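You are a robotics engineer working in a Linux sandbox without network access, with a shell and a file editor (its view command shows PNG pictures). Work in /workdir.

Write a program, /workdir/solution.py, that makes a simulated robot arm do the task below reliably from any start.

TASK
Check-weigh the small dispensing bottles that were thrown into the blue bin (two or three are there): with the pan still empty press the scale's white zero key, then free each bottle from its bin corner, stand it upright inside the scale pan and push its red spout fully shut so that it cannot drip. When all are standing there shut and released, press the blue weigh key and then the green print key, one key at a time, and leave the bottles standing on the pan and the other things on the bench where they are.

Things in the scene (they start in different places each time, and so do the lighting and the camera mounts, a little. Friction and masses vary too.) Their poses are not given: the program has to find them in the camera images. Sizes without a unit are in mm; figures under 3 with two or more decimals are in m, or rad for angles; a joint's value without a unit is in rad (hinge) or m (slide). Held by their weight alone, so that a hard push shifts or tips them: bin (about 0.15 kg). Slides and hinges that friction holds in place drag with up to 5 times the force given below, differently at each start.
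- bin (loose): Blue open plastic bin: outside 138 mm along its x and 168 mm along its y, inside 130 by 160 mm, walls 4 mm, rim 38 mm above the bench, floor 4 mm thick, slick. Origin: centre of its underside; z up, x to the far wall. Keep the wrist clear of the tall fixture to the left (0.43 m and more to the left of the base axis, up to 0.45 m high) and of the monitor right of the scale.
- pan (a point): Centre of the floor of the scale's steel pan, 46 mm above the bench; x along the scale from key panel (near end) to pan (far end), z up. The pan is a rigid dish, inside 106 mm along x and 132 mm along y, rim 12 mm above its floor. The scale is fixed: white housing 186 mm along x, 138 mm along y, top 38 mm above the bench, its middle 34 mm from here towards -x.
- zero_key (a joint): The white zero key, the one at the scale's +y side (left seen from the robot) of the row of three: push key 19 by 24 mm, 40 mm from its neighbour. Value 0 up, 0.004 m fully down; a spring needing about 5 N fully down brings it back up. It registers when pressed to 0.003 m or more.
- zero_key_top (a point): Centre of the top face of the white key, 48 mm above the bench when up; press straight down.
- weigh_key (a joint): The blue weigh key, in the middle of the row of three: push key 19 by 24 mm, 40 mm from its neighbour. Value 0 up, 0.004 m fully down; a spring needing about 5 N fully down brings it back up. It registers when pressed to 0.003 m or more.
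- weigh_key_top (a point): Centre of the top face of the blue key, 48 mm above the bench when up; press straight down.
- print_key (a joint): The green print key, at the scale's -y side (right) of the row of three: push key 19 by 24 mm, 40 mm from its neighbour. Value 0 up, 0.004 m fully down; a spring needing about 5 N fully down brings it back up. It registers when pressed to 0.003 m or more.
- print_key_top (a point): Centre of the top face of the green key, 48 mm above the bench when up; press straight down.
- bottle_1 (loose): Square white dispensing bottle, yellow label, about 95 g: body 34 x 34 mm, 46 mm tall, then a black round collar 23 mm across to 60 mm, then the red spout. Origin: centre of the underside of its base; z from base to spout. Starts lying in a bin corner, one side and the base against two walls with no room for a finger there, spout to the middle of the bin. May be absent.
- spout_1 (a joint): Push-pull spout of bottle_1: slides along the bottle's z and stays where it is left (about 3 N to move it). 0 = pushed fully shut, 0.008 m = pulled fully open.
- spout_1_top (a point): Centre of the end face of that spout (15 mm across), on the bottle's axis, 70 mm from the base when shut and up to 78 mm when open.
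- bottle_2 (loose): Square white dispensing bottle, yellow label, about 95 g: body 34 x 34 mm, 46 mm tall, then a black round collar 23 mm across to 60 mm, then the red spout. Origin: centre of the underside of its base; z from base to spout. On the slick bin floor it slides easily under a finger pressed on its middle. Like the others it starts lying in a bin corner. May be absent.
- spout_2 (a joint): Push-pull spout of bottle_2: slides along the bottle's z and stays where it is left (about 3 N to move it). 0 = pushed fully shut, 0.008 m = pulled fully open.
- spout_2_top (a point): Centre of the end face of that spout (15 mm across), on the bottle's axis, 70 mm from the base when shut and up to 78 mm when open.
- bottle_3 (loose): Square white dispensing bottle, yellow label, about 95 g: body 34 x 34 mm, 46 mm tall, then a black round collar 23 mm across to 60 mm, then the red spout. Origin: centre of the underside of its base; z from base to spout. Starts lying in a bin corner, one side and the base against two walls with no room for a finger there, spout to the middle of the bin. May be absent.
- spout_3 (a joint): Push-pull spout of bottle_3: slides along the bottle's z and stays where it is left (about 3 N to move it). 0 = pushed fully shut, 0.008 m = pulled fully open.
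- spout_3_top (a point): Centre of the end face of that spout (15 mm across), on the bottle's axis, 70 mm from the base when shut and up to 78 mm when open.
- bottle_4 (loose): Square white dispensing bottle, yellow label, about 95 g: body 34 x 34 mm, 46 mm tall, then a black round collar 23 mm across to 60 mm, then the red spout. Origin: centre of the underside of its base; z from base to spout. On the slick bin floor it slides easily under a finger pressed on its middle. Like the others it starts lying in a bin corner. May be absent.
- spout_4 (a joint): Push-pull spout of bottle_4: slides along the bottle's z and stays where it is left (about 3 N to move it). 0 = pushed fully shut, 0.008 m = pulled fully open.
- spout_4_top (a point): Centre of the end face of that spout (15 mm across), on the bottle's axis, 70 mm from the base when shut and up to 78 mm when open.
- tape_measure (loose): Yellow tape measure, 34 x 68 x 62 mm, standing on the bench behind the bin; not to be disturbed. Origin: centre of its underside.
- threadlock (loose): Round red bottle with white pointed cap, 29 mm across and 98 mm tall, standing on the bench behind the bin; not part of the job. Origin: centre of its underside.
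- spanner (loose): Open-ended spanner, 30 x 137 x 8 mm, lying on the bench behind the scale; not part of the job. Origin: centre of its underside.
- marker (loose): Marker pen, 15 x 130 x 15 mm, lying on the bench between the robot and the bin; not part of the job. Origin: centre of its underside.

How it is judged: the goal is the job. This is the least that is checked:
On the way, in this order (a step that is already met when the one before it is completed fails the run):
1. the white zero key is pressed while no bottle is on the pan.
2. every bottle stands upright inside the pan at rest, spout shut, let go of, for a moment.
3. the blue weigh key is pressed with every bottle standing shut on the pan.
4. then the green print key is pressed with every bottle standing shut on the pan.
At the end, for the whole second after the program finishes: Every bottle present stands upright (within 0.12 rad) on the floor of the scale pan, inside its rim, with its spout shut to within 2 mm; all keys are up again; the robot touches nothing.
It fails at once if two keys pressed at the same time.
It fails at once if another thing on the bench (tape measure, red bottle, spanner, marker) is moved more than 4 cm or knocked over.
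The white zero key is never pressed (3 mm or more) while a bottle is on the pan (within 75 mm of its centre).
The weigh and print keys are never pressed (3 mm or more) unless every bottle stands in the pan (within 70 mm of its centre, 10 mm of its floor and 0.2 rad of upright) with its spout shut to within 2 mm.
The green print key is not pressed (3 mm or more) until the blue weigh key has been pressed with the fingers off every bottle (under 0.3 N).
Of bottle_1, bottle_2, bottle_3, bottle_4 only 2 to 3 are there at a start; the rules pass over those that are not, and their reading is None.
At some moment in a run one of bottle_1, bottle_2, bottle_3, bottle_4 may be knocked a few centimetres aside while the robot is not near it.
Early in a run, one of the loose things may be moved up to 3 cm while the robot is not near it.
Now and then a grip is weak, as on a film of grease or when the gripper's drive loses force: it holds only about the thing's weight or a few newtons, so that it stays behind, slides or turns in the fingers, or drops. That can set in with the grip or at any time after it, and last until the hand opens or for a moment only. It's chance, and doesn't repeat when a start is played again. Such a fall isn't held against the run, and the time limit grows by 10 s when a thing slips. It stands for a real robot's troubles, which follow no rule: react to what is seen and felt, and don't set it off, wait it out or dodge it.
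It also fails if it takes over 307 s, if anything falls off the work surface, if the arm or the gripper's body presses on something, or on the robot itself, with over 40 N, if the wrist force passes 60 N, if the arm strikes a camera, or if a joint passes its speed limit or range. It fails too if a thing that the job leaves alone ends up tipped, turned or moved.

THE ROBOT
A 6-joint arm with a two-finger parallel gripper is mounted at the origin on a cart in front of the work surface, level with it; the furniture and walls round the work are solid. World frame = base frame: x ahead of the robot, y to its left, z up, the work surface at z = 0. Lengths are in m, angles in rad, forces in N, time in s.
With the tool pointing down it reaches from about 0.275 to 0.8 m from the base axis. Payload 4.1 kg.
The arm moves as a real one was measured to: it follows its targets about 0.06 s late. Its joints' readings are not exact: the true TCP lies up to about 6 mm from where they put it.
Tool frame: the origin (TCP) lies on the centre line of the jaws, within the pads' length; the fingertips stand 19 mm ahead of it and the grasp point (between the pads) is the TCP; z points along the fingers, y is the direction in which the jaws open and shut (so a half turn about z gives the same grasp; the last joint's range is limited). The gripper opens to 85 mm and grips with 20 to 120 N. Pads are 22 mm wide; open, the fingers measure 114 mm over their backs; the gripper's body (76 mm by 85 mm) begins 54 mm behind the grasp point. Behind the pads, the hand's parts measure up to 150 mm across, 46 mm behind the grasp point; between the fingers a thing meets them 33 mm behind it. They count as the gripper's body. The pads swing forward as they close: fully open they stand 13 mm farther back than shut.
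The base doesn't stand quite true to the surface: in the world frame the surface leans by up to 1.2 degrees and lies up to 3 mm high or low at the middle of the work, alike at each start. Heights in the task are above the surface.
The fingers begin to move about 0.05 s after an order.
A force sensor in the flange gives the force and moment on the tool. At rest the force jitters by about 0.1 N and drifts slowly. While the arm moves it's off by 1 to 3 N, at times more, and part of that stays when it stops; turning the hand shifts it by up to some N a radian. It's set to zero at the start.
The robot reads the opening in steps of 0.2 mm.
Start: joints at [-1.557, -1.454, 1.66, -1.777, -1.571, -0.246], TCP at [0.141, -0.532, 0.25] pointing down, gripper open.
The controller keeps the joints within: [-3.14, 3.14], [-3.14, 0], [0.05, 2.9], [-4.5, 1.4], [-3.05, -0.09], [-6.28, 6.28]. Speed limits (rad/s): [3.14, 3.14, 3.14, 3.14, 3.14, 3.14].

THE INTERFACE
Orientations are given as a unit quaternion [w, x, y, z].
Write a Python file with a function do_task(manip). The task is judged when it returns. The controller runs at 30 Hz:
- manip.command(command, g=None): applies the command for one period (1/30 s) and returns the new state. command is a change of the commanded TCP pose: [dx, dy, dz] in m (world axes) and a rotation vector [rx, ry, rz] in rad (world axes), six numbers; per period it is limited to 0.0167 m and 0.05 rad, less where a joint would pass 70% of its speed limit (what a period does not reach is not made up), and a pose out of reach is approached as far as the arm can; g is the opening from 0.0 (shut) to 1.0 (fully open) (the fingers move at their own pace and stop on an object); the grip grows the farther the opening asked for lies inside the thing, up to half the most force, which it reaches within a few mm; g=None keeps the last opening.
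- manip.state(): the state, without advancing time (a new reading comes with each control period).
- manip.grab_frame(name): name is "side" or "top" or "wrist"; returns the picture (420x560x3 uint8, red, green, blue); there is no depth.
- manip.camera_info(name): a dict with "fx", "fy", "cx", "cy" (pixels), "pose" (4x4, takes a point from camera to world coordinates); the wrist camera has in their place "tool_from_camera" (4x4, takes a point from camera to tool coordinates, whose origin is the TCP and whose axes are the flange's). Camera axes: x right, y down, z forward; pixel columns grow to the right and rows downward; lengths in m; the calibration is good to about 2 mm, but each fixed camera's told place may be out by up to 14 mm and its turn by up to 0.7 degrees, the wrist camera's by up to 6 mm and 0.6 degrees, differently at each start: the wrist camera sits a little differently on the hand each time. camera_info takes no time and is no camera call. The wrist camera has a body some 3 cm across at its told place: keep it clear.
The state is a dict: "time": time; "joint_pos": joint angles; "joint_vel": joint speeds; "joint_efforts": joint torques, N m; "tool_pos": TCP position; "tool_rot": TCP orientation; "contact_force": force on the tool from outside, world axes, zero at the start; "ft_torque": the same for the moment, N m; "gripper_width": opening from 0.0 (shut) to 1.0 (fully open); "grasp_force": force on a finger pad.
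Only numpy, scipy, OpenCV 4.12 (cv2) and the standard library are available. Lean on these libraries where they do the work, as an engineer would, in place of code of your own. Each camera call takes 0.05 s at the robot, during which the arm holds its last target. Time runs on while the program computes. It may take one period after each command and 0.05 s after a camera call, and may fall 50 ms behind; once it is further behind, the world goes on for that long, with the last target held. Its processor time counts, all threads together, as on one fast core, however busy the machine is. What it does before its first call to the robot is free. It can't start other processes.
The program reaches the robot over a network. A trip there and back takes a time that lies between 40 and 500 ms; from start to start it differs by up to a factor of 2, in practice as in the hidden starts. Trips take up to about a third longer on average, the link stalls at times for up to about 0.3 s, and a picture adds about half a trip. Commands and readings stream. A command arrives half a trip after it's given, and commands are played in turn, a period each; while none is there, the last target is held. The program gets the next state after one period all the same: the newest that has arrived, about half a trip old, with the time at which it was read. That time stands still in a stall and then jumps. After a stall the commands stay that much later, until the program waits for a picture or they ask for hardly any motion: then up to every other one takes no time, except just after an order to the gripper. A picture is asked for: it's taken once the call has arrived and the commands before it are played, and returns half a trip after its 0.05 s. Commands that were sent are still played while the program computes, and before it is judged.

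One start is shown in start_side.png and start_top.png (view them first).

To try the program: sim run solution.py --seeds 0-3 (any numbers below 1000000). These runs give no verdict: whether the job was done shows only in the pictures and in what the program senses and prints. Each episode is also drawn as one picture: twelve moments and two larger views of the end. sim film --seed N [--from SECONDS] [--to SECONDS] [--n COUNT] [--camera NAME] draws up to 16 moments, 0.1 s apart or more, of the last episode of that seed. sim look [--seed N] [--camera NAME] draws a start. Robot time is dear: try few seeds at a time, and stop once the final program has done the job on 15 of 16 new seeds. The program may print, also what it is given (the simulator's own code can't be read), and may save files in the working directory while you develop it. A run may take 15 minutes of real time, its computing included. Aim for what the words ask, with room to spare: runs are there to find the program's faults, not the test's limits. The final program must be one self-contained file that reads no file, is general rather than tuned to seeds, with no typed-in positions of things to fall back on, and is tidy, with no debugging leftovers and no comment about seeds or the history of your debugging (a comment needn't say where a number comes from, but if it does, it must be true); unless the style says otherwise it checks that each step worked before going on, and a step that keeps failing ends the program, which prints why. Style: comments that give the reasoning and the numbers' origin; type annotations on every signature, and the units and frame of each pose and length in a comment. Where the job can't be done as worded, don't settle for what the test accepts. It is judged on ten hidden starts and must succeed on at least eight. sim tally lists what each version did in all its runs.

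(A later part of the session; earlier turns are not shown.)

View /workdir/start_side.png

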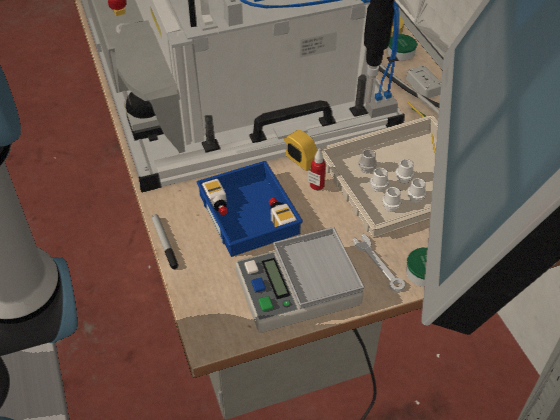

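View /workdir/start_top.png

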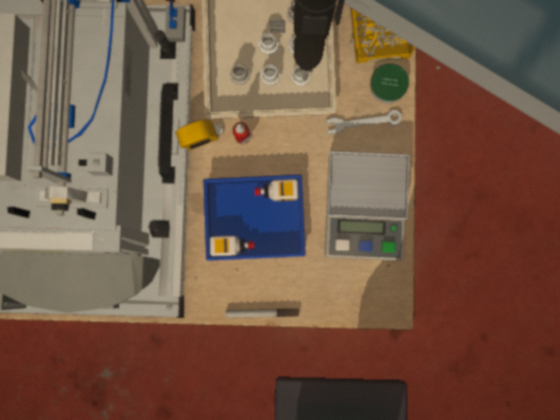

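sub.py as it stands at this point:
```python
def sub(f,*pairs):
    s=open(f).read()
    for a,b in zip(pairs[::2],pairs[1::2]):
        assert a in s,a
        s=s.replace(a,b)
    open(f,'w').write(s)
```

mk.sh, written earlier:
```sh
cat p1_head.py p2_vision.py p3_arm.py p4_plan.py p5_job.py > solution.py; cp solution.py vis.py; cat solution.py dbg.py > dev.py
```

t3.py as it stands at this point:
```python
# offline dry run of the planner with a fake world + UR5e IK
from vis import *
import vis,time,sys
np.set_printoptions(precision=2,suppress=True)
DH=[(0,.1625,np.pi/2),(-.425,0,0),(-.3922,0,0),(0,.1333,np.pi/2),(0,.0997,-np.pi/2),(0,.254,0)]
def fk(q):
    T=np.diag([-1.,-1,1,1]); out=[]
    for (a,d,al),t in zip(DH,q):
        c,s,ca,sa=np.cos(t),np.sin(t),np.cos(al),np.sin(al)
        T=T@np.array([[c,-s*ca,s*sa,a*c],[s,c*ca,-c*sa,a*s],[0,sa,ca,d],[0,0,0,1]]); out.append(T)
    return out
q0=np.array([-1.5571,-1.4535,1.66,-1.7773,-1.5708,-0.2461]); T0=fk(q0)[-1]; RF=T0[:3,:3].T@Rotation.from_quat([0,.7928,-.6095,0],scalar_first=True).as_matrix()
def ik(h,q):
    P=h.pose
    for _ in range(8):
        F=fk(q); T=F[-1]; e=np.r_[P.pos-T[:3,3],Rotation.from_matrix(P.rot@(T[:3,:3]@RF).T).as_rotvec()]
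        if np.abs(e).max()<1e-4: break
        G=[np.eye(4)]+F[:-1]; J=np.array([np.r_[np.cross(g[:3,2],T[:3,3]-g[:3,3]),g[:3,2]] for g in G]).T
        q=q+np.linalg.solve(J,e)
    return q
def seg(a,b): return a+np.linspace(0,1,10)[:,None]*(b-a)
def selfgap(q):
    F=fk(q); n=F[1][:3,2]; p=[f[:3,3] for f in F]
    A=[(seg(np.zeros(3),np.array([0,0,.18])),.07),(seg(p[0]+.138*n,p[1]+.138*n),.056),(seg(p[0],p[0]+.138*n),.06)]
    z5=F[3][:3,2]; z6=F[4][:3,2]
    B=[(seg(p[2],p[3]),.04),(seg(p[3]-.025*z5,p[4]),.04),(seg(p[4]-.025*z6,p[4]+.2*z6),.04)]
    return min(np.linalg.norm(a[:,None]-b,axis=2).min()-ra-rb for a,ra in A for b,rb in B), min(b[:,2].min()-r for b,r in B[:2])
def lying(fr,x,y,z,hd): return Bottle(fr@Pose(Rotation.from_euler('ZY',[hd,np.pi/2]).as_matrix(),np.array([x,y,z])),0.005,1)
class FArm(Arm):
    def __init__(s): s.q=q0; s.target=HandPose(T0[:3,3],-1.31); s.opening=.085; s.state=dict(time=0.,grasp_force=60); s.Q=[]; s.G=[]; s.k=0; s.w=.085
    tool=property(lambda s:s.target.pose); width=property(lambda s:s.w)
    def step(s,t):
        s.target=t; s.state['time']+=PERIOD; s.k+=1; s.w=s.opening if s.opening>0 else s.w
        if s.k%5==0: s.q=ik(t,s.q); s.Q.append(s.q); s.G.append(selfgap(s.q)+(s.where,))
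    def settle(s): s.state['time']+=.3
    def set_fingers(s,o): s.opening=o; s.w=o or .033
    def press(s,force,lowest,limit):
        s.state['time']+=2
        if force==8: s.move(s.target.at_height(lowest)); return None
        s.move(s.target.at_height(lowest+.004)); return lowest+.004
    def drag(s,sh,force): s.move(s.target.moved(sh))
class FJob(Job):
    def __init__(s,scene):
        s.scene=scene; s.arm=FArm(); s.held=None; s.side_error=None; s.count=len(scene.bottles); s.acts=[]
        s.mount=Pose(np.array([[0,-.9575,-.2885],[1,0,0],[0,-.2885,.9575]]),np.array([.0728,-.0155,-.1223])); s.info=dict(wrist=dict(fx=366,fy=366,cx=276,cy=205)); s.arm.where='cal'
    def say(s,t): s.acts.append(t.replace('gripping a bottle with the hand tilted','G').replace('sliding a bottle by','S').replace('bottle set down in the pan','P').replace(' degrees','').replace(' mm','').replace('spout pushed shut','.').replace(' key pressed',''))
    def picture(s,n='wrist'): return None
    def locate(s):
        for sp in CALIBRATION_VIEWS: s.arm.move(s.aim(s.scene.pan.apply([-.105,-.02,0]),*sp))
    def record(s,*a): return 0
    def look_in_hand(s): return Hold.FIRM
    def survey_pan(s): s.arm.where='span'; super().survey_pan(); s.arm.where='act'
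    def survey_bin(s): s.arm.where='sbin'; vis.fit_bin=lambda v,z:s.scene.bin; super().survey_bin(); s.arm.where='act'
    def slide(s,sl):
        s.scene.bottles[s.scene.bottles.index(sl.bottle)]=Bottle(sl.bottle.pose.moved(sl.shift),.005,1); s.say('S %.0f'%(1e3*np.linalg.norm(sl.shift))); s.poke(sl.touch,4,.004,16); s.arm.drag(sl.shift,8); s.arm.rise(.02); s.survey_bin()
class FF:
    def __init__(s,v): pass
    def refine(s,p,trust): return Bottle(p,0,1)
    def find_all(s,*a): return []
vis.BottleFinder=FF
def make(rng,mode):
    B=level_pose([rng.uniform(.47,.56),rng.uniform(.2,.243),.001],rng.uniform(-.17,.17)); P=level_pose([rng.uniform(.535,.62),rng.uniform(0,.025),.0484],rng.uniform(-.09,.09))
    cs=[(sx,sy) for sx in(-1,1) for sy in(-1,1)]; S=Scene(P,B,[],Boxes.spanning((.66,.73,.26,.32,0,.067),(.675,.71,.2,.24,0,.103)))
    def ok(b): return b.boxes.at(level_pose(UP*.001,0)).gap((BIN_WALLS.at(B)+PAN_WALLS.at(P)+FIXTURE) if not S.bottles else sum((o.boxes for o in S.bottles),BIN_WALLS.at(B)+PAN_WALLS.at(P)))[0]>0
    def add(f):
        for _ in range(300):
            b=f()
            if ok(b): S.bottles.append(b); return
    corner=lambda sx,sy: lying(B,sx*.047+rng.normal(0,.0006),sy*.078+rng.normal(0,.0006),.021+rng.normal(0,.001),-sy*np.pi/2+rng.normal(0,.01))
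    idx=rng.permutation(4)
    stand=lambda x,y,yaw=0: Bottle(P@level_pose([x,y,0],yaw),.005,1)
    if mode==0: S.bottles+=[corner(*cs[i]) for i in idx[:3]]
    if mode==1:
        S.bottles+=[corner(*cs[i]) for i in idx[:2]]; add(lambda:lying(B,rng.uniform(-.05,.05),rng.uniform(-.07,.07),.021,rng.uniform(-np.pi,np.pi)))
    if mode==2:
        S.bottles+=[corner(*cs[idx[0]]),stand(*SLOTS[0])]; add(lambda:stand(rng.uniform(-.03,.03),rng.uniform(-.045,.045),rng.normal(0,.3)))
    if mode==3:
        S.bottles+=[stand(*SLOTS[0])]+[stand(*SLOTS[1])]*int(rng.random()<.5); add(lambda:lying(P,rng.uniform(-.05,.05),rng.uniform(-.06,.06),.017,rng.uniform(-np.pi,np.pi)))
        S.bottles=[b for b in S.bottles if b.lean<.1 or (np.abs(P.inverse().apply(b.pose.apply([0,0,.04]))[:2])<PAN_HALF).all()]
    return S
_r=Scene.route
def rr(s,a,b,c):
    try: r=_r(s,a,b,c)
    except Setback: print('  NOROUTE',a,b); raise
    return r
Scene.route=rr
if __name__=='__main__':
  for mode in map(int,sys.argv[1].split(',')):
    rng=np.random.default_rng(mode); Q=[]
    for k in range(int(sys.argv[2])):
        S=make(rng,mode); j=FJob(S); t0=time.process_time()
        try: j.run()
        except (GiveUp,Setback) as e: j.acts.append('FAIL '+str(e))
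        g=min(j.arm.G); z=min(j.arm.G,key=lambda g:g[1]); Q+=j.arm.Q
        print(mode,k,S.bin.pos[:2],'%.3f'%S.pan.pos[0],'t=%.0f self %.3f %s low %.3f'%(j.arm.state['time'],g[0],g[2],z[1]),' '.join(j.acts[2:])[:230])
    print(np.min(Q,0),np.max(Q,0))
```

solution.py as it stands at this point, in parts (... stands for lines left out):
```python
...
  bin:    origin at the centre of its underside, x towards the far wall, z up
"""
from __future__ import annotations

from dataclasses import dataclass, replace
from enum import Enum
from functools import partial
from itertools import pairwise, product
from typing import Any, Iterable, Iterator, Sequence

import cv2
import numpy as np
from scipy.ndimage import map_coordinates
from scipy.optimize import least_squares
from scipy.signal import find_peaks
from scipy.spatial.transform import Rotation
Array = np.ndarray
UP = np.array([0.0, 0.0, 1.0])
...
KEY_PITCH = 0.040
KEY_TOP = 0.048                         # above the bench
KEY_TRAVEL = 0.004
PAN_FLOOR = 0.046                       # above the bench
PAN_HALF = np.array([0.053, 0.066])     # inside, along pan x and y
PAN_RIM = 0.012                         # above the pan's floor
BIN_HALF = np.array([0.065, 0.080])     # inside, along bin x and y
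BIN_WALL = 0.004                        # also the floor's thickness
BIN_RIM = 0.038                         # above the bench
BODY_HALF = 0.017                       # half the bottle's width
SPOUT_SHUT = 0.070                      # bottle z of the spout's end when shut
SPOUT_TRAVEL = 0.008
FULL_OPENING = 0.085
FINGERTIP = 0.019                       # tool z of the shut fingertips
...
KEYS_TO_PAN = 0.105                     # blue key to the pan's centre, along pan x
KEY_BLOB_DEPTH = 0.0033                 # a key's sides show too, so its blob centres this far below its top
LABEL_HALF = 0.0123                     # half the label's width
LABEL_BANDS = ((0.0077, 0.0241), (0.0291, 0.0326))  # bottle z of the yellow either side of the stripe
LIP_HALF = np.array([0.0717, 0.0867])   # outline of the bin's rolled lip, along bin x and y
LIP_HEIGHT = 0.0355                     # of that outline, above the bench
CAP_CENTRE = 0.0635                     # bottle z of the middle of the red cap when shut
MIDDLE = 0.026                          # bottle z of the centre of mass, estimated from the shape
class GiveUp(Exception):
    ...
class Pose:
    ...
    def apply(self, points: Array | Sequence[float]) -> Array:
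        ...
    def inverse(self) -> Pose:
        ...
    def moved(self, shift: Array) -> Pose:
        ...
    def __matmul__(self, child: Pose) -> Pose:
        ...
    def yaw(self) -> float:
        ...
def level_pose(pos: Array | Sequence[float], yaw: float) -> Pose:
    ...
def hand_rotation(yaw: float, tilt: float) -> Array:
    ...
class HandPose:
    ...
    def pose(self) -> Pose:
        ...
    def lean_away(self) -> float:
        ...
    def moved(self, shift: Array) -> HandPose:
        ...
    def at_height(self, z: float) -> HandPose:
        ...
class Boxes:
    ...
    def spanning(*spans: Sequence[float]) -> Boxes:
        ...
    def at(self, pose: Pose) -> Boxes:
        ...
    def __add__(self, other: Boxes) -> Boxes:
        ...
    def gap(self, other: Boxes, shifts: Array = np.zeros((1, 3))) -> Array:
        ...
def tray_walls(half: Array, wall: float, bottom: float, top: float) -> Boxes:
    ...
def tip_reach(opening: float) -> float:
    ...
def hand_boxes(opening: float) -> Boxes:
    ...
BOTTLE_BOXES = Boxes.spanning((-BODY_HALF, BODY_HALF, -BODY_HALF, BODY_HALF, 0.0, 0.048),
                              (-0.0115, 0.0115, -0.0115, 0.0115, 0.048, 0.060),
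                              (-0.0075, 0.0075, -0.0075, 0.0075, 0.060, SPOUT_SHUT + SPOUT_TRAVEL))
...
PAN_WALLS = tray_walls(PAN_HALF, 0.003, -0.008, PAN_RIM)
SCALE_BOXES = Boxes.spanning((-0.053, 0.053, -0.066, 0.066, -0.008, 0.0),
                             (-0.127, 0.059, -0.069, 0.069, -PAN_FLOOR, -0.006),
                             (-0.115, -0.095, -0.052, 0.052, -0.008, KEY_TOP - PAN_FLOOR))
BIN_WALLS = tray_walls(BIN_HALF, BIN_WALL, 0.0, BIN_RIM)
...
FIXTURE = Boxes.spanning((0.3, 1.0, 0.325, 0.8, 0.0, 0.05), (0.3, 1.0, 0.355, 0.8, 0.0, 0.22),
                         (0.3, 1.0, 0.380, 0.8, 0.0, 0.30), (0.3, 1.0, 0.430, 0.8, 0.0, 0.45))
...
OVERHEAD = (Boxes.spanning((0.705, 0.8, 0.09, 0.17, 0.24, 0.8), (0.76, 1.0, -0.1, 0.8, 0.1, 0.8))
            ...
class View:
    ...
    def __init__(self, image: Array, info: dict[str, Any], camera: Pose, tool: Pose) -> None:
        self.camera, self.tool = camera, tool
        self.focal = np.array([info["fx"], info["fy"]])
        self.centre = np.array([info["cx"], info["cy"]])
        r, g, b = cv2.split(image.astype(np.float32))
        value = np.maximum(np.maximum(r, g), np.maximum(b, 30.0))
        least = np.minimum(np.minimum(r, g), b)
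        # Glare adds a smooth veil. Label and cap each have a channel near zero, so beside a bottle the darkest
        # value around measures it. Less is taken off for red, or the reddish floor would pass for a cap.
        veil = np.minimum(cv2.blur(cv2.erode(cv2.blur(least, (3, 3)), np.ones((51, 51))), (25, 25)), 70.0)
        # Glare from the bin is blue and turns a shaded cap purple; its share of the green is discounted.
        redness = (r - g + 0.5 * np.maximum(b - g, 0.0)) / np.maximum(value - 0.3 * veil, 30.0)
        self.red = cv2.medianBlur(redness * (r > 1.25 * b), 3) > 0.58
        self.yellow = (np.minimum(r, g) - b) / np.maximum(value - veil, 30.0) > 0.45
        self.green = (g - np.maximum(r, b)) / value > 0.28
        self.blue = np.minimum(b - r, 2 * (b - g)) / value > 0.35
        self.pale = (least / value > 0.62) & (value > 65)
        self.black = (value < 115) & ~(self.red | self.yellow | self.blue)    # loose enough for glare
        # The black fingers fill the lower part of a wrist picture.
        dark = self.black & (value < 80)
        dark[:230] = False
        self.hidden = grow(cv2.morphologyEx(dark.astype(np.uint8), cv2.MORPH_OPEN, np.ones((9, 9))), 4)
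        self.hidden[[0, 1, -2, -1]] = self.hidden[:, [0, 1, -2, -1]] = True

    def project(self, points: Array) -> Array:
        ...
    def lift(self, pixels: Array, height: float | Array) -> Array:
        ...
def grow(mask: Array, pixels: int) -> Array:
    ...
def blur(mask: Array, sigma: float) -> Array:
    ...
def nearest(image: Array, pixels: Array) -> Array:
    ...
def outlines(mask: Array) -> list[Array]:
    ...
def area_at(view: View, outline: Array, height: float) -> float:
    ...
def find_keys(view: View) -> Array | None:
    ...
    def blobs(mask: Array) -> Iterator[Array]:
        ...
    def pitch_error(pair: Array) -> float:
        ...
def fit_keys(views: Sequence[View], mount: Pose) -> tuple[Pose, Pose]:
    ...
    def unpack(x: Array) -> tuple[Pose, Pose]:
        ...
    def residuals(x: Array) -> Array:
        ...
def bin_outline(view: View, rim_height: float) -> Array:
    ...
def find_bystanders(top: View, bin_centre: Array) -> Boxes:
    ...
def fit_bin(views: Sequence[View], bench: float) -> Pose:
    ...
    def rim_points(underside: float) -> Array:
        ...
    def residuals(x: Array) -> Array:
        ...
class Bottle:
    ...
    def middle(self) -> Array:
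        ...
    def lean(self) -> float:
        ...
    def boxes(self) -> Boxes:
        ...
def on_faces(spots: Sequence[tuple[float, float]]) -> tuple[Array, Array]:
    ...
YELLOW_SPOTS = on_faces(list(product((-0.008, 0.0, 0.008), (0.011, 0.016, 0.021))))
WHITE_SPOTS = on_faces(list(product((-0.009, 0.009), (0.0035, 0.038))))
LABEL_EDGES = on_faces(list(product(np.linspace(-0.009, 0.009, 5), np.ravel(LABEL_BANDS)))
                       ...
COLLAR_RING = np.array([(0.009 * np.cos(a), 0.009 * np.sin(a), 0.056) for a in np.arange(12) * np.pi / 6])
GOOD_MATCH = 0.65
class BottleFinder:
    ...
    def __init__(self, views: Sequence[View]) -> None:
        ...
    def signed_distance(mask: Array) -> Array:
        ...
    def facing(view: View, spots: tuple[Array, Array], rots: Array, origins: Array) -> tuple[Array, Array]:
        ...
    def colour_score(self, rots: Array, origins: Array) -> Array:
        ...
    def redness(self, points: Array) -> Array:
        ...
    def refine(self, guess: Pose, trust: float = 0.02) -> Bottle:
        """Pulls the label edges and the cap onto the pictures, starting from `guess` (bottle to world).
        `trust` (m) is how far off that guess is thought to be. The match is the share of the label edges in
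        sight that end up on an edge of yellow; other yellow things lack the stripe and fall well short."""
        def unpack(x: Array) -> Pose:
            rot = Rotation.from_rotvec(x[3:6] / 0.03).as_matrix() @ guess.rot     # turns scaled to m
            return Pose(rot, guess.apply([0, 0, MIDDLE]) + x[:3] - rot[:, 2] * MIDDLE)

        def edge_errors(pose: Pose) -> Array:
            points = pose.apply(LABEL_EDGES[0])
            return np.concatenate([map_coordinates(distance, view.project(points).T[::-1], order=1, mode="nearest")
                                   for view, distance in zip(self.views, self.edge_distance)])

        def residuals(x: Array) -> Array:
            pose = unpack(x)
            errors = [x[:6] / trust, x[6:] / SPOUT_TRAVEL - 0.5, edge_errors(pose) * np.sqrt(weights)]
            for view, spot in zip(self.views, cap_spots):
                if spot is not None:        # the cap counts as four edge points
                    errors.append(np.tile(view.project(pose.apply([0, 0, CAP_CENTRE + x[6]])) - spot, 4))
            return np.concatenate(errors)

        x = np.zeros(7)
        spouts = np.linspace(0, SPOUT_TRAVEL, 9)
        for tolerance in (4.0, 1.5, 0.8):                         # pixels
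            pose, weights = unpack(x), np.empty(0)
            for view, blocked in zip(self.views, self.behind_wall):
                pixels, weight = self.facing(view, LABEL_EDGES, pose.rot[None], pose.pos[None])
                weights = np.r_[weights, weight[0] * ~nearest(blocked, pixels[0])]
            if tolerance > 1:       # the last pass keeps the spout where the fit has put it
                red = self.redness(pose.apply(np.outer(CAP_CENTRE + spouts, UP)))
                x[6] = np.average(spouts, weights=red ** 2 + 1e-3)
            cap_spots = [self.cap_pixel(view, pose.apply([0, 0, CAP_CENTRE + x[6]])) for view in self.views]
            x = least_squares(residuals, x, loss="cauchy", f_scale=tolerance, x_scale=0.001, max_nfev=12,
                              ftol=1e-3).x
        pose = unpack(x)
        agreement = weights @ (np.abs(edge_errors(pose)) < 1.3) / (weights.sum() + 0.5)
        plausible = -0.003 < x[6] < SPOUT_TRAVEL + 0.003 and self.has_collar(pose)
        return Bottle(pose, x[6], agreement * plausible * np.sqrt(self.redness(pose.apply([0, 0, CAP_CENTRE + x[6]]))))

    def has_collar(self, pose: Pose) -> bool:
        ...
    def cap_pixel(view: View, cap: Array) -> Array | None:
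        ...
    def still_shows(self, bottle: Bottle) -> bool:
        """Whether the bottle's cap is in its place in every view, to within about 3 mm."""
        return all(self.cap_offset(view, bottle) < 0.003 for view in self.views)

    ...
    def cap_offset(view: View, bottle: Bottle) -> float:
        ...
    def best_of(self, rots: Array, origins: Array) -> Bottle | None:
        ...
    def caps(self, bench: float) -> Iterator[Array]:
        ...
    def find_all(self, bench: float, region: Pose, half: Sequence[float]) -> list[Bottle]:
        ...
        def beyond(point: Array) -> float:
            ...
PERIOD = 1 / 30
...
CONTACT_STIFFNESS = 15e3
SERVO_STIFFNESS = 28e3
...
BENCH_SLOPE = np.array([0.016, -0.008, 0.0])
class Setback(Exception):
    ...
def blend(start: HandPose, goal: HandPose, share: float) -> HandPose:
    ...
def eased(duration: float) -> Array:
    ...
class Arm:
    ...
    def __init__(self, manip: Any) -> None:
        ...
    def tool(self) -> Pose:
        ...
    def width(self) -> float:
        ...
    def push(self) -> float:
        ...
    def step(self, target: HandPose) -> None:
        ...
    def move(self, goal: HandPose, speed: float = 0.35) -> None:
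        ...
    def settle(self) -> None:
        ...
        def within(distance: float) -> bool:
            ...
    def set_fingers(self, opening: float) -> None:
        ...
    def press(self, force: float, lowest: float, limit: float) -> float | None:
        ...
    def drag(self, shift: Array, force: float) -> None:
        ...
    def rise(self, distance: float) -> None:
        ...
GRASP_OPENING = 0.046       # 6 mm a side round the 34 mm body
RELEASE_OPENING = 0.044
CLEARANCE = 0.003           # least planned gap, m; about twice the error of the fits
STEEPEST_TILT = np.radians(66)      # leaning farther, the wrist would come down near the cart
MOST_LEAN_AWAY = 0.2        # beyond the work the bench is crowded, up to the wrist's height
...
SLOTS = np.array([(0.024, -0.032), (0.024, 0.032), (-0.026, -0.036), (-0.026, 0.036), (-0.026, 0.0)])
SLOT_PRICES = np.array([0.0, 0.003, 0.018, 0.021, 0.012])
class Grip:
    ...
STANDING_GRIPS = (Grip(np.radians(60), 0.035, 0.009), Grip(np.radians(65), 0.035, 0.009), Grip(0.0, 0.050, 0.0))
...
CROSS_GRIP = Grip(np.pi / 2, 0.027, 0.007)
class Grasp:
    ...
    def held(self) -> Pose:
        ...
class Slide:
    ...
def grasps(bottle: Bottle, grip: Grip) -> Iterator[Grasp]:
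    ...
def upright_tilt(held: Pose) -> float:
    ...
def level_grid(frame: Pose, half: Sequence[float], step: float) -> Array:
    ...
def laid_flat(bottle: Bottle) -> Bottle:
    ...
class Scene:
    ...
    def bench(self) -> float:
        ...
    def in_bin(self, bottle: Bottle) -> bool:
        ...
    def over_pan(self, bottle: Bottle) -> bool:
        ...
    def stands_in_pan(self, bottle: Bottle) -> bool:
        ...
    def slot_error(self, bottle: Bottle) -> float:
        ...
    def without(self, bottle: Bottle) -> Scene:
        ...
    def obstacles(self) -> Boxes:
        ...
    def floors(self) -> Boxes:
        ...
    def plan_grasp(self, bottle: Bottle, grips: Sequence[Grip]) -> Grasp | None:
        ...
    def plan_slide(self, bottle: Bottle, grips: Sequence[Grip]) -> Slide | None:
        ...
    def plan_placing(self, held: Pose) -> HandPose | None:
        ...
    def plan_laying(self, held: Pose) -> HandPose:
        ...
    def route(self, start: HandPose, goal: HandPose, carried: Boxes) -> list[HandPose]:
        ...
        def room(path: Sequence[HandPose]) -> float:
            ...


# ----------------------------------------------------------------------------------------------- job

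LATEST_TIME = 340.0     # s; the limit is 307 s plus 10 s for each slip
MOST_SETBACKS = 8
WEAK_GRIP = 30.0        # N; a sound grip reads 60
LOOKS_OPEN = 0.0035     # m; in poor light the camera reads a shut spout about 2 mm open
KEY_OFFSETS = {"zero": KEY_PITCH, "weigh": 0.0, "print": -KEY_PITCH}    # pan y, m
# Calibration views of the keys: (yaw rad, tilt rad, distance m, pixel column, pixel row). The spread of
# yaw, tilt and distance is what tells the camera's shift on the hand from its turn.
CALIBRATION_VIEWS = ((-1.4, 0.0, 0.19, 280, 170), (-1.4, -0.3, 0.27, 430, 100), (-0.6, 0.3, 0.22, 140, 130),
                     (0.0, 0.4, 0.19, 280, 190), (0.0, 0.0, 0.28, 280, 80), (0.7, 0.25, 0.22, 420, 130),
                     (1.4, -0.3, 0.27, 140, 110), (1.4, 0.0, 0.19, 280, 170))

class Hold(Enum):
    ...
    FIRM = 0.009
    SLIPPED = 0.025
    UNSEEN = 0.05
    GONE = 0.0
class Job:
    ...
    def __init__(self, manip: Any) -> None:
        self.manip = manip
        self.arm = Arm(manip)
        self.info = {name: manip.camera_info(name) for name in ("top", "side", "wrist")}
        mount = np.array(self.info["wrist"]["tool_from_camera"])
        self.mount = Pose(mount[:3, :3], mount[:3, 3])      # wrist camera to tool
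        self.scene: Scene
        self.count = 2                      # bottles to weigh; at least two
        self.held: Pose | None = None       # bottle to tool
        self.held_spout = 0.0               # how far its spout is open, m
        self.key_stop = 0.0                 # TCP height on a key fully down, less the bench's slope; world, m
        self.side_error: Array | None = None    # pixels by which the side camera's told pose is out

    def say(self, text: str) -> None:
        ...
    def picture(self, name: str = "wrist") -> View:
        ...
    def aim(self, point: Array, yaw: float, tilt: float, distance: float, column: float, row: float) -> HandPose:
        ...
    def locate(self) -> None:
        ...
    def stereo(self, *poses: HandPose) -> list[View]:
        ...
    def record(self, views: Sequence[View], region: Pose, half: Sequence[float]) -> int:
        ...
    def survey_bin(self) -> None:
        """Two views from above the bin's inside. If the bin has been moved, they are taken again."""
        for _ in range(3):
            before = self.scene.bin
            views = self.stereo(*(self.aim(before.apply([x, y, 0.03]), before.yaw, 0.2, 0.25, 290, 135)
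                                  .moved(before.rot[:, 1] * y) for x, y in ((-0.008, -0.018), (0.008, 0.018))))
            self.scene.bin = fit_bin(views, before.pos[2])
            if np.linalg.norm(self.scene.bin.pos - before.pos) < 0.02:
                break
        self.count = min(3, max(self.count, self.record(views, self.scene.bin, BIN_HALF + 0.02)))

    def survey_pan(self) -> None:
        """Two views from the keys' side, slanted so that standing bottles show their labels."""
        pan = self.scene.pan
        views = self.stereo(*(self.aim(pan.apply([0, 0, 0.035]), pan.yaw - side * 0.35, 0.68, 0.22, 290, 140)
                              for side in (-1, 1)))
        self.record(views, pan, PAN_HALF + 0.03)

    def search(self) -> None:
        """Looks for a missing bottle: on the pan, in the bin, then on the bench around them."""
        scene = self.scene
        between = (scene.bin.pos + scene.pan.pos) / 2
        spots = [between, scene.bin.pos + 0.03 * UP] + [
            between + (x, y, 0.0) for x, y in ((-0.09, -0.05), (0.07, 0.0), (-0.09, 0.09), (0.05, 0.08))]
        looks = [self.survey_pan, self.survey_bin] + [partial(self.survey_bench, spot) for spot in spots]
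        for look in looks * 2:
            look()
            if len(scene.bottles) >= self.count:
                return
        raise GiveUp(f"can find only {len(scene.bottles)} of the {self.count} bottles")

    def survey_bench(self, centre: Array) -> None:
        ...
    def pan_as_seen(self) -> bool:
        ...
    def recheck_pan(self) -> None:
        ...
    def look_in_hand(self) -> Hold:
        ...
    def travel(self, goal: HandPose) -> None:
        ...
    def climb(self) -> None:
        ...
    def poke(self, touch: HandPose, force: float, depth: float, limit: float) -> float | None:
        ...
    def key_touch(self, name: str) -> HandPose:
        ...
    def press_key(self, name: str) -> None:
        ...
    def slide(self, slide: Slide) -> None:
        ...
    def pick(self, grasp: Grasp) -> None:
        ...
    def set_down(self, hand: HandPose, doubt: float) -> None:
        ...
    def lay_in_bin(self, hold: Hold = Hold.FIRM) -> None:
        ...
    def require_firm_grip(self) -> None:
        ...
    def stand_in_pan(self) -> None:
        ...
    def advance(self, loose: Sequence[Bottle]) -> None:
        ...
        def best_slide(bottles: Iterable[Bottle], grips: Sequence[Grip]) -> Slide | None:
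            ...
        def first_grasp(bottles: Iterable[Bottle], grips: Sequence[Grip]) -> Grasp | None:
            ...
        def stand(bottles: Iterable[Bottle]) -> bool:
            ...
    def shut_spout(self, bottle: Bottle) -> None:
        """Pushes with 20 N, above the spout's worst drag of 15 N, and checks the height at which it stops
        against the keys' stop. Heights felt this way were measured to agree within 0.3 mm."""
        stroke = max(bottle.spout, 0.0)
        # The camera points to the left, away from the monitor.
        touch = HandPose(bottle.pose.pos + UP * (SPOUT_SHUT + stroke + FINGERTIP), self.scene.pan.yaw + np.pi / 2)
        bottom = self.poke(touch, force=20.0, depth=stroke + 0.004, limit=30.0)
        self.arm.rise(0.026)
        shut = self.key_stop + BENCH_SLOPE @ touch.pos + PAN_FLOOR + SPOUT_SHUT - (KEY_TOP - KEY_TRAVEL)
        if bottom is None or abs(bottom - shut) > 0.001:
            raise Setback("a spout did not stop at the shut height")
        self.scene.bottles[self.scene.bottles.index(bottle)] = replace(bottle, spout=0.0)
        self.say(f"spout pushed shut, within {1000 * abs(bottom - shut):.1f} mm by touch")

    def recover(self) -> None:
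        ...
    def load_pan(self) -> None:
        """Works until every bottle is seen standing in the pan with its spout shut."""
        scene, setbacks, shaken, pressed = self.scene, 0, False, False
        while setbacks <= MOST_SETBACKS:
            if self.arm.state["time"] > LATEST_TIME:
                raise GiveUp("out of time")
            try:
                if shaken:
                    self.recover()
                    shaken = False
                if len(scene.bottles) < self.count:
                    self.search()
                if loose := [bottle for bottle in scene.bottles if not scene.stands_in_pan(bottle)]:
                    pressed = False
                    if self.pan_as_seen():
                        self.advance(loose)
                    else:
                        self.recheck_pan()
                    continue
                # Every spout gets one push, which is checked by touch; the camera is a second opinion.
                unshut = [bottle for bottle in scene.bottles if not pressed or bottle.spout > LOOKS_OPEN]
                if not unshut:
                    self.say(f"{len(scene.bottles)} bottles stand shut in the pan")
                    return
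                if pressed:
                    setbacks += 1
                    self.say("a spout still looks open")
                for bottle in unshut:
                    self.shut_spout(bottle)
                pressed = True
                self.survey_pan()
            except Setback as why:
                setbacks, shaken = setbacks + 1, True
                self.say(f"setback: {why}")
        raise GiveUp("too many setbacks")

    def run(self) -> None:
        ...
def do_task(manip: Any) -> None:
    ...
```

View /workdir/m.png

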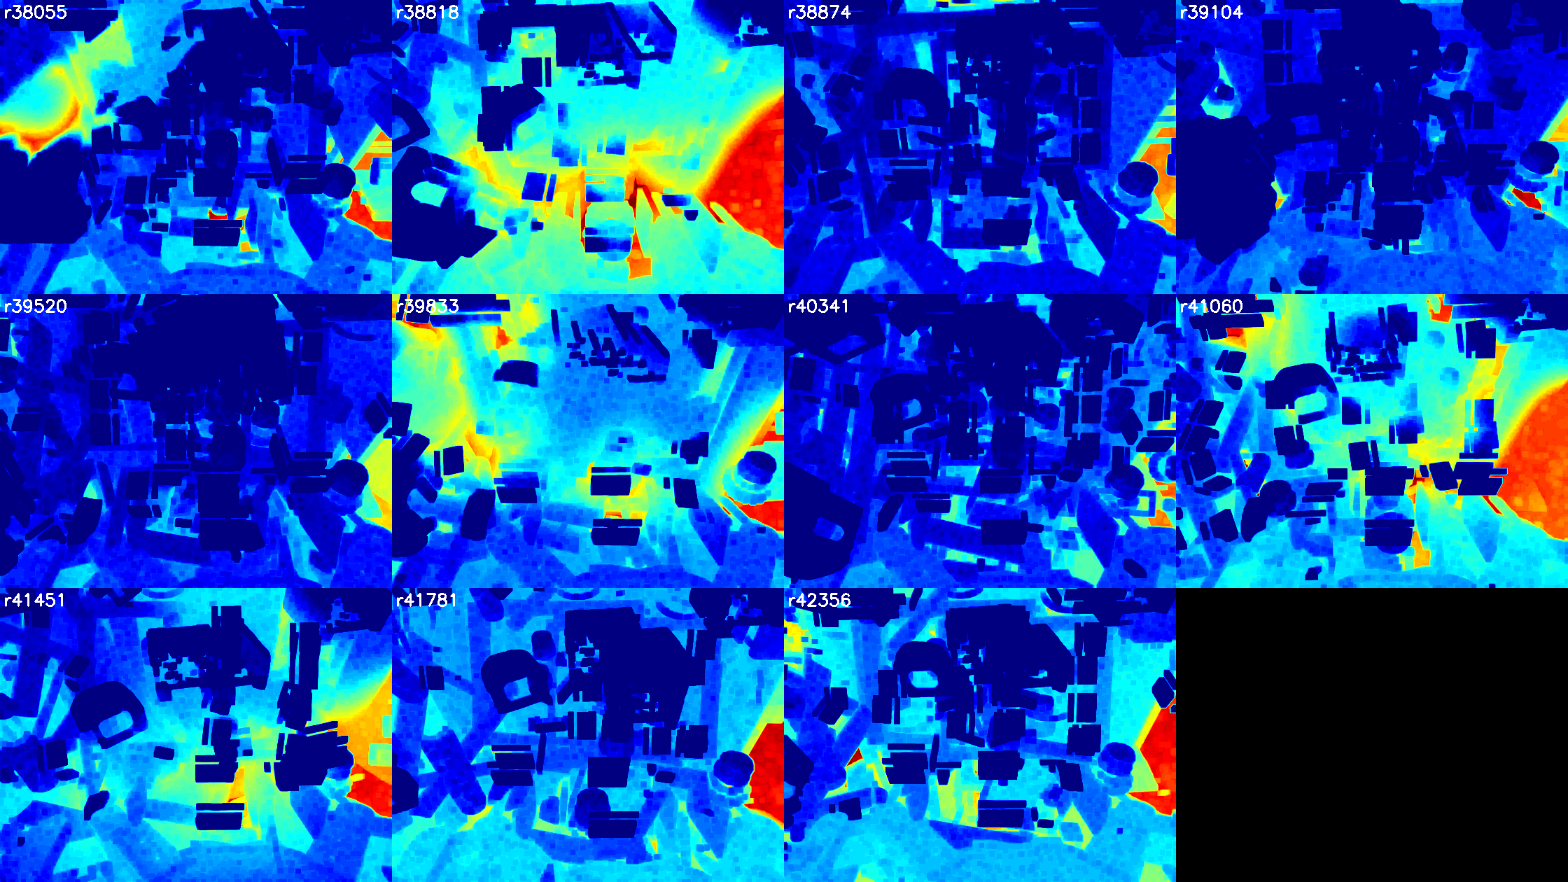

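```bash
cd /workdir && cat > dh.py <<'E'
import pickle,glob,cv2,numpy as np,sys
def lin(im,g): return (im.astype(np.float32)/255)**g
def bl(L,s): return cv2.resize(cv2.GaussianBlur(cv2.resize(L,None,fx=.25,fy=.25,interpolation=cv2.INTER_AREA),(0,0),s/4),(560,420))
rows=[]
for tag,i in (('r38055',46),('r41060',17),('r39833',15),('r38818',16)):
    S=pickle.load(open(f'd/{tag}.pkl','rb'))['shots']; W=[s['im'] for s in S[:i+1] if s['name']=='wrist']
    row=[cv2.resize(W[-1][...,::-1],None,fx=.8,fy=.8)]
    for s in (20,60):
        K=np.min([(cv2.blur(lin(w,2.2),(3,3))/(bl(lin(w,2.2),s)+1e-3)).min(2) for w in W],0)
        K=np.minimum(cv2.blur(cv2.erode(K,np.ones((21,21))),(21,21)),.4)[...,None]
        L=lin(W[-1],2.2); D=np.uint8(255*np.clip((L-K*bl(L,s))/(1-K),0,1)**(1/2.2))
        if s==60: row.append(cv2.resize(cv2.applyColorMap(np.uint8(K[...,0]*255/.3),cv2.COLORMAP_JET),None,fx=.8,fy=.8))
        row.append(cv2.resize(D[...,::-1],None,fx=.8,fy=.8))
    rows.append(np.hstack(row))
cv2.imwrite('m.png',np.vstack(rows))
E
python dh.py
```

View /workdir/m.png

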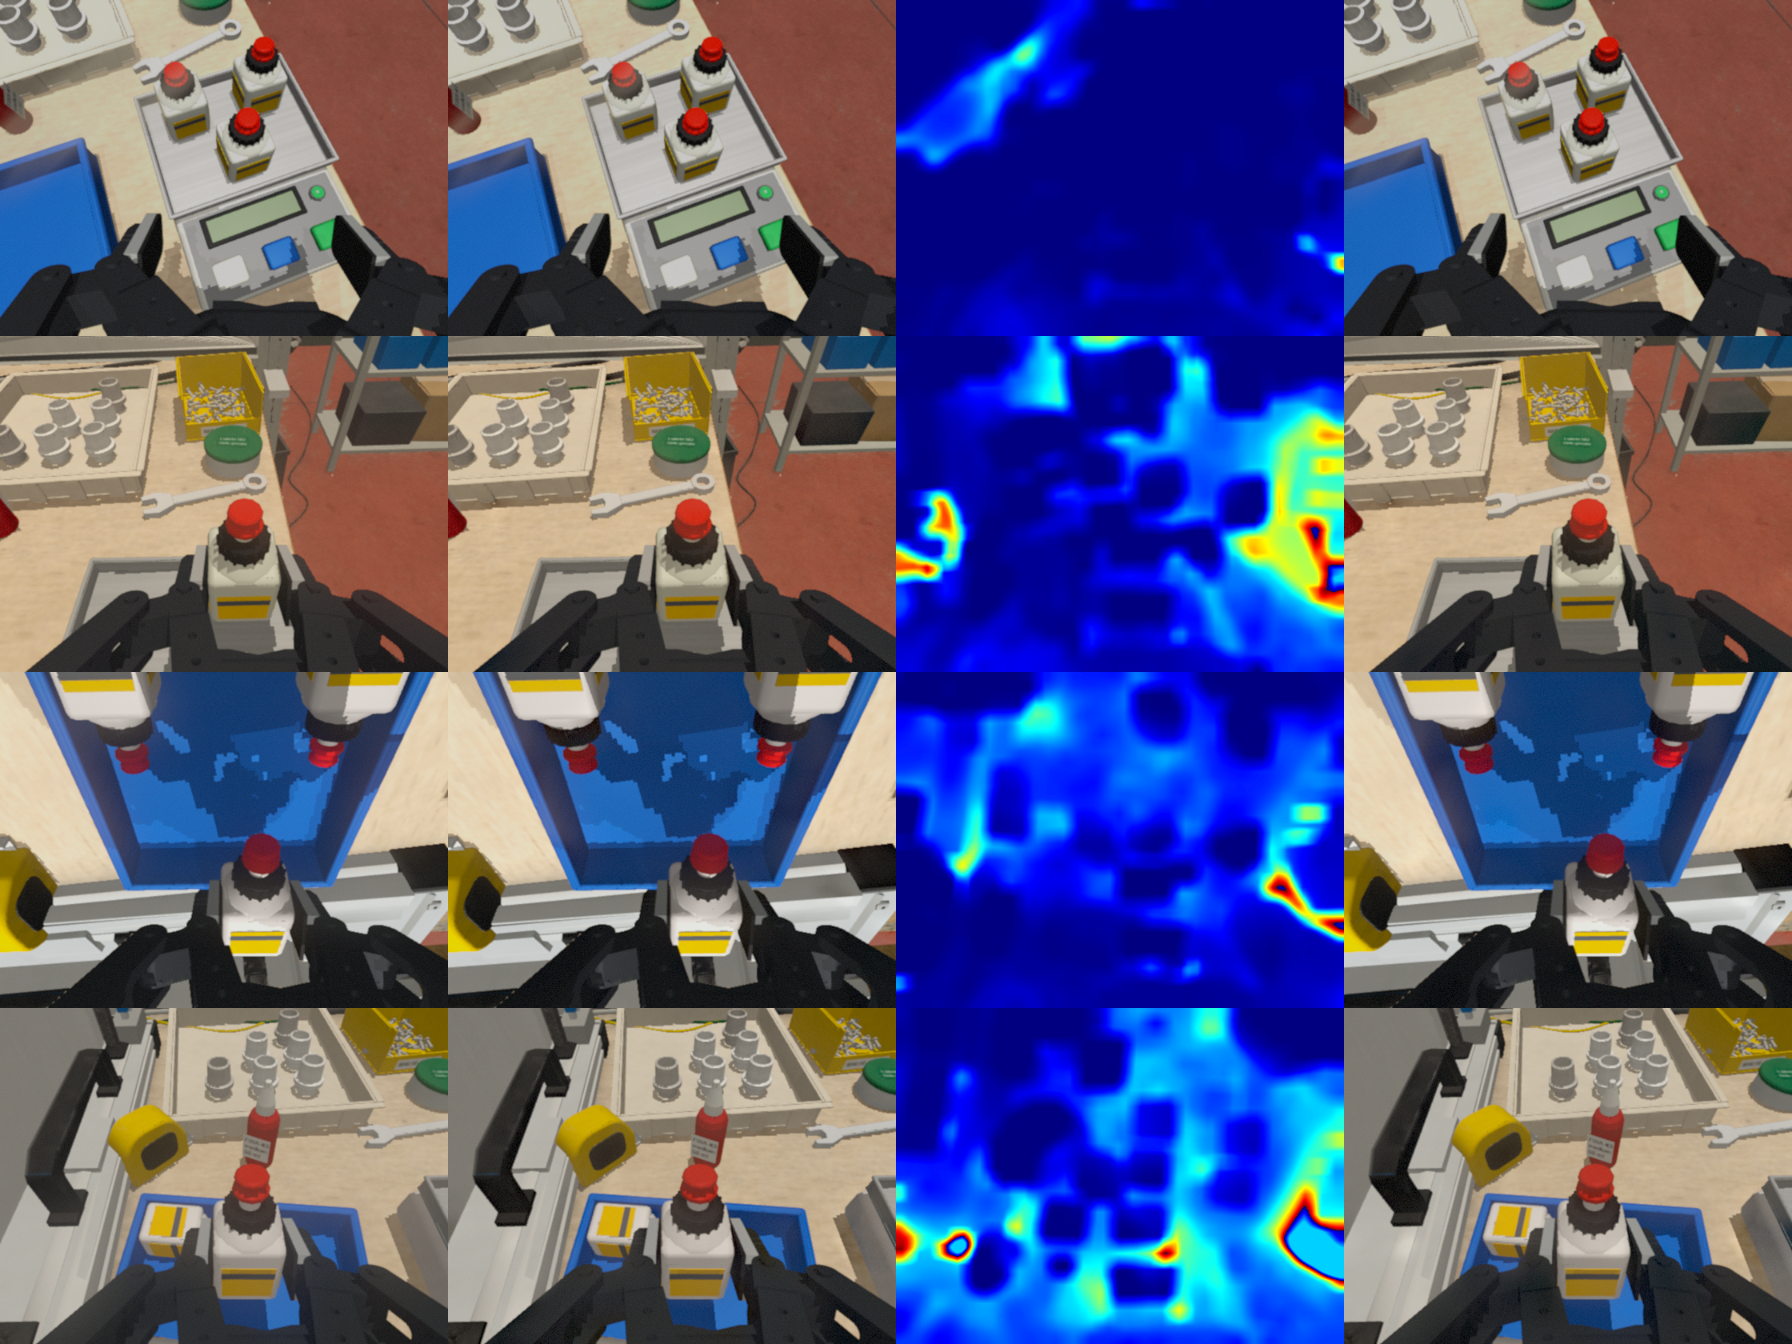

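```bash
cd /workdir && cat > gl.py <<'E'
import pickle,glob,sys,numpy as np,vis,cv2
from scipy.spatial.transform import Rotation
from multiprocessing import Pool
cv2.setNumThreads(1)
def haze(im,k,sig=25):
    if not k: return im
    L=(im/255.)**GAM; B=cv2.resize(cv2.GaussianBlur(cv2.resize(L,None,fx=.25,fy=.25,interpolation=cv2.INTER_AREA),(0,0),sig/4),(560,420))
    return np.uint8(np.clip(255*((1-k)*L+k*B)**(1/GAM),0,255))
def mk(sh,k,M=vis):
    tool=M.Pose(Rotation.from_quat(sh['s']['tool_rot'],scalar_first=True).as_matrix(),np.array(sh['s']['tool_pos']))
    return M.View(haze(sh['im'],k),sh['info'],tool@M.Pose(*sh['mount']),tool)
GAM=float(sys.argv[1]); KS=eval(sys.argv[2])
def one(f):
    S=pickle.load(open(f,'rb'))['shots']
    P=[(a,b) for a,b in zip(S[10:],S[11:]) if a['name']==b['name']=='wrist' and b['im'].shape[0]>9 and min(a['s']['gripper_width'],b['s']['gripper_width'])>0.95 and b['s']['time']-a['s']['time']<1.6 and abs(a['s']['tool_pos'][1]-b['s']['tool_pos'][1])<.13]
    def run(k,k2): return [vis.BottleFinder([mk(a,k),mk(b,k2)]).find_all(0.002,vis.level_pose([0.55,0.12,0],0),(0.12,0.25)) for a,b in P]
    base=run(0,0); o=f'{f} {sum(map(len,base))}: '
    for k in KS:
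        R=run(*k); e=np.array([min([np.linalg.norm(x.middle-y.middle) for y in r]+[1]) for bb,r in zip(base,R) for x in bb])
        o+=f"{k} miss {(e>.004).sum():2d} e{1e3*np.r_[0,e[e<.004]].max():.1f} | "
    return o
if __name__=='__main__':
    print('\n'.join(Pool(4).map(one,[f'd/r{t}.pkl' for t in (38055,38874,39520,41781,42356,39833,38818,41060)])))
E
export OMP_NUM_THREADS=1 OPENBLAS_NUM_THREADS=1; python gl.py 2.2 '[(.12,.12),(.2,.2),(.3,.3),(.3,0)]';python gl.py 1 '[(.2,.2),(.3,.3),(.45,.45),(.45,0)]'
python - <<'E'
import pickle,cv2,numpy as np
S=pickle.load(open('/workdir/d/r38055.pkl','rb'))['shots']; im=cv2.blur(S[46]['im'],(3,3))
for n,p in dict(captop=(218,86),capside=(220,99),collar=(222,116),label=(238,161),captop2=(330,57),capside2=(329,69),collar2=(328,86),label2=(333,130),wood=(250,85)).items(): print(n,im[p[1],p[0]])
E
```

```text
d/r38055.pkl 20: (0.12, 0.12) miss  1 e1.4 | (0.2, 0.2) miss  2 e1.2 | (0.3, 0.3) miss  5 e1.7 | (0.3, 0) miss  2 e2.1 | 
d/r38874.pkl 23: (0.12, 0.12) miss  1 e1.8 | (0.2, 0.2) miss  1 e2.1 | (0.3, 0.3) miss  4 e3.3 | (0.3, 0) miss  0 e2.3 | 
d/r39520.pkl 27: (0.12, 0.12) miss  0 e1.3 | (0.2, 0.2) miss  0 e1.8 | (0.3, 0.3) miss  0 e1.8 | (0.3, 0) miss  0 e1.9 | 
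d/r41781.pkl 11: (0.12, 0.12) miss  0 e0.8 | (0.2, 0.2) miss  0 e1.0 | (0.3, 0.3) miss  2 e0.8 | (0.3, 0) miss  0 e1.6 | 
d/r42356.pkl 22: (0.12, 0.12) miss  0 e0.8 | (0.2, 0.2) miss  0 e0.9 | (0.3, 0.3) miss  3 e2.6 | (0.3, 0) miss  0 e1.7 | 
d/r39833.pkl 24: (0.12, 0.12) miss  1 e2.3 | (0.2, 0.2) miss  5 e1.6 | (0.3, 0.3) miss 20 e1.2 | (0.3, 0) miss 10 e2.4 | 
d/r38818.pkl 25: (0.12, 0.12) miss  1 e1.5 | (0.2, 0.2) miss  2 e1.2 | (0.3, 0.3) miss 11 e2.1 | (0.3, 0) miss  6 e1.4 | 
d/r41060.pkl 25: (0.12, 0.12) miss  0 e1.8 | (0.2, 0.2) miss  2 e2.4 | (0.3, 0.3) miss  4 e2.5 | (0.3, 0) miss  4 e2.3 | 
d/r38055.pkl 20: (0.2, 0.2) miss  1 e1.9 | (0.3, 0.3) miss  3 e1.4 | (0.45, 0.45) miss  4 e1.4 | (0.45, 0) miss  3 e0.6 | 
d/r38874.pkl 23: (0.2, 0.2) miss  0 e0.3 | (0.3, 0.3) miss  0 e0.8 | (0.45, 0.45) miss  3 e0.6 | (0.45, 0) miss  0 e1.0 | 
d/r39520.pkl 27: (0.2, 0.2) miss  0 e0.6 | (0.3, 0.3) miss  0 e0.8 | (0.45, 0.45) miss  0 e1.1 | (0.45, 0) miss  0 e0.9 | 
d/r41781.pkl 11: (0.2, 0.2) miss  0 e0.3 | (0.3, 0.3) miss  0 e0.4 | (0.45, 0.45) miss  0 e0.3 | (0.45, 0) miss  0 e0.4 | 
d/r42356.pkl 22: (0.2, 0.2) miss  0 e0.3 | (0.3, 0.3) miss  0 e0.3 | (0.45, 0.45) miss  0 e0.5 | (0.45, 0) miss  0 e0.9 | 
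d/r39833.pkl 24: (0.2, 0.2) miss  0 e1.0 | (0.3, 0.3) miss  4 e1.6 | (0.45, 0.45) miss 20 e1.2 | (0.45, 0) miss 16 e2.0 | 
d/r38818.pkl 25: (0.2, 0.2) miss  0 e0.6 | (0.3, 0.3) miss  2 e0.8 | (0.45, 0.45) miss 20 e0.8 | (0.45, 0) miss 15 e3.5 | 
d/r41060.pkl 25: (0.2, 0.2) miss  1 e2.5 | (0.3, 0.3) miss  2 e2.0 | (0.45, 0.45) miss  9 e2.1 | (0.45, 0) miss  9 e2.5 | 
captop [202  74  61]
capside [147  90  79]
collar [89 81 73]
label [105  81   0]
captop2 [203  22   1]
capside2 [109   9   6]
collar2 [15 17 18]
label2 [106  81   0]
wood [198 192 164]
```

```bash
cd /workdir && python - <<'E'
from sub import sub
sub('p1_head.py','import pairwise, product','import cycle, pairwise, product')
sub('p2_vision.py','''        plausible = -0.003 < x[6] < SPOUT_TRAVEL + 0.003 and self.has_collar(pose)
''','''        # A smudge can wash out the cap's shaded side, and the spout then reads up to 5 mm too far open.
        plausible = -0.003 < x[6] < SPOUT_TRAVEL + 0.006 and self.has_collar(pose)
''','''        """Whether the bottle's cap is in its place in every view, to within about 3 mm."""
        return all(''','''        """Whether the bottle's cap is in its place, to within about 3 mm, in at least one view."""
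        return any(''',
'''        # Glare adds a smooth veil. Label and cap each have a channel near zero, so beside a bottle the darkest
        # value around measures it. Less is taken off for red, or the reddish floor would pass for a cap.
''','''        # A smudged lens adds a smooth veil. Label and cap each have a channel near zero, so beside a bottle the
        # darkest value around measures it. Less is taken off for red, or the reddish floor would pass for a cap.
''','''# Glare from the bin is blue and turns a shaded cap purple; its share of the green is discounted.''','''# Over the bin the veil is blue and turns a shaded cap purple; its share of the green is discounted.''','# loose enough for glare','# loose enough for a veil')
sub('p5_job.py','''LOOKS_OPEN = 0.0035     # m; in poor light the camera reads a shut spout about 2 mm open
''','',
'''                # Every spout gets one push, which is checked by touch; the camera is a second opinion.
                unshut = [bottle for bottle in scene.bottles if not pressed or bottle.spout > LOOKS_OPEN]
                if not unshut:
                    self.say(f"{len(scene.bottles)} bottles stand shut in the pan")
                    return
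                if pressed:
                    setbacks += 1
                    self.say("a spout still looks open")
                for bottle in unshut:
''','''                if pressed:
                    self.say(f"{len(scene.bottles)} bottles stand shut in the pan")
                    return
                for bottle in list(scene.bottles):
''','"""Works until every bottle is seen standing in the pan with its spout shut."""','"""Works until every spout has been felt shut and every bottle is then seen standing in the pan."""',
'''        stroke = max(bottle.spout, 0.0)
        # The camera points to the left, away from the monitor.
        touch = HandPose(bottle.pose.pos + UP * (SPOUT_SHUT + stroke + FINGERTIP), self.scene.pan.yaw + np.pi / 2)
        bottom = self.poke(touch, force=20.0, depth=stroke + 0.004, limit=30.0)
''','''        yaw = self.scene.pan.yaw + np.pi / 2    # the camera points to the left, away from the monitor
        touch = HandPose(bottle.pose.pos + UP * (SPOUT_SHUT + SPOUT_TRAVEL + FINGERTIP), yaw)
        bottom = self.poke(touch, force=20.0, depth=SPOUT_TRAVEL + 0.004, limit=30.0)
''','''        self.key_stop = 0.0 ''','''        self.bin_rows = cycle((135, 175))   # where the bin is put in the picture, pixels
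        self.key_stop = 0.0 ''',
'''        """Two views from above the bin's inside. If the bin has been moved, they are taken again."""
        for _ in range(3):
            before = self.scene.bin
''','''        """Two views from above the bin's inside. If the bin has been moved, they are taken again.
        The framing alternates, so that a smudge on the lens cannot hide the same bottle every time."""
        row = next(self.bin_rows)
        for _ in range(3):
            before = self.scene.bin
''','0.2, 0.25, 290, 135)','0.2, 0.25, 290, row)',
'''    def survey_pan(self) -> None:
        """Two views from the keys' side, slanted so that standing bottles show their labels."""''','''    def survey_pan(self, column: float = 290) -> None:
        """Two views from the keys' side, slanted so that standing bottles show their labels.
        The pan is put at the given pixel column."""''','0.68, 0.22, 290, 140)','0.68, 0.22, column, 140)',
'''        looks = [self.survey_pan, self.survey_bin] + [partial(self.survey_bench, spot) for spot in spots]
''','''        looks = [self.survey_pan, self.survey_bin, partial(self.survey_pan, 340)]
        looks += [partial(self.survey_bench, spot) for spot in spots]
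''')
E
sed -i 's/s.scene=scene; s.arm=FArm();/s.scene=scene; s.bin_rows=cycle((135,175)); s.key_stop=0; s.arm=FArm();/; s/def survey_pan(s): s.arm.where=.span.; super().survey_pan();/def survey_pan(s): s.arm.where="span"; super().survey_pan(); super().survey_pan(340);/' t3.py
sed 's/abs(bottom - shut) > 0.001/False/' -i vis.py; sh mk.sh;  sed 's/abs(bottom - shut) > 0.001/False/' -i vis.py; awk 'length>120' solution.py
rm d/k*.txt; for a in "0 0 40" "0 2 40" "1 0 40" "0 1 40"; do python t4.py $a > "d/k${a// /_}.txt" 2>&1 & done; wait;  for f in d/k*.txt; do echo $f; grep -c 't=' $f; grep -E 'FAIL|NOROUTE|setback|Error' $f|head -3; awk '/ t=/{if(!n++||$4<a)a=$4; if(n==1||$8<b)b=$8; if(n==1||$10<c)c=$10}END{print a,b,c}' $f; tail -1 $f; done
python - <<'E'
from t3 import *
S=make(np.random.default_rng(0),0); j=FJob(S); P=S.pan
B=sum((BOTTLE_BOXES.at(P@level_pose([x,y,0],0)) for x in(-.036,.036) for y in (-.049,0,.049)),SCALE_BOXES.at(P))
for c in (290,340): print([hand_boxes(.085).at(j.aim(P.apply([0,0,.035]),P.yaw-s*.35,.68,.22,c,140).pose).gap(B)[0] for s in(-1,1)])
E
```

```text
d/k0_0_40.txt
40
0.013 0.023 0.045
[-1.55 -2.17  1.48 -4.46 -2.09 -1.9 ] [ 0.43 -0.87  2.68 -1.67 -0.92  2.03]
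d/k0_1_40.txt
40
0.011 0.023 0.046
[-1.55 -2.17  1.48 -4.46 -2.09 -1.98] [ 0.42 -0.87  2.7  -1.67 -0.89  2.01]
d/k0_2_40.txt
40
0.012 0.023 0.058
[-1.55 -2.12  1.48 -4.41 -2.09 -1.95] [ 0.43 -0.87  2.65 -1.66 -0.91  2.06]
d/k1_0_40.txt
40
0.011 0.020 0.048
[-1.55 -2.17  1.48 -4.43 -2.13 -2.75] [ 0.44 -0.88  2.7  -1.67 -0.92  3.28]
[np.float64(0.026423270554662613), np.float64(0.026423270554662537)]
[np.float64(0.028122873396846968), np.float64(0.0348208219726179)]
```

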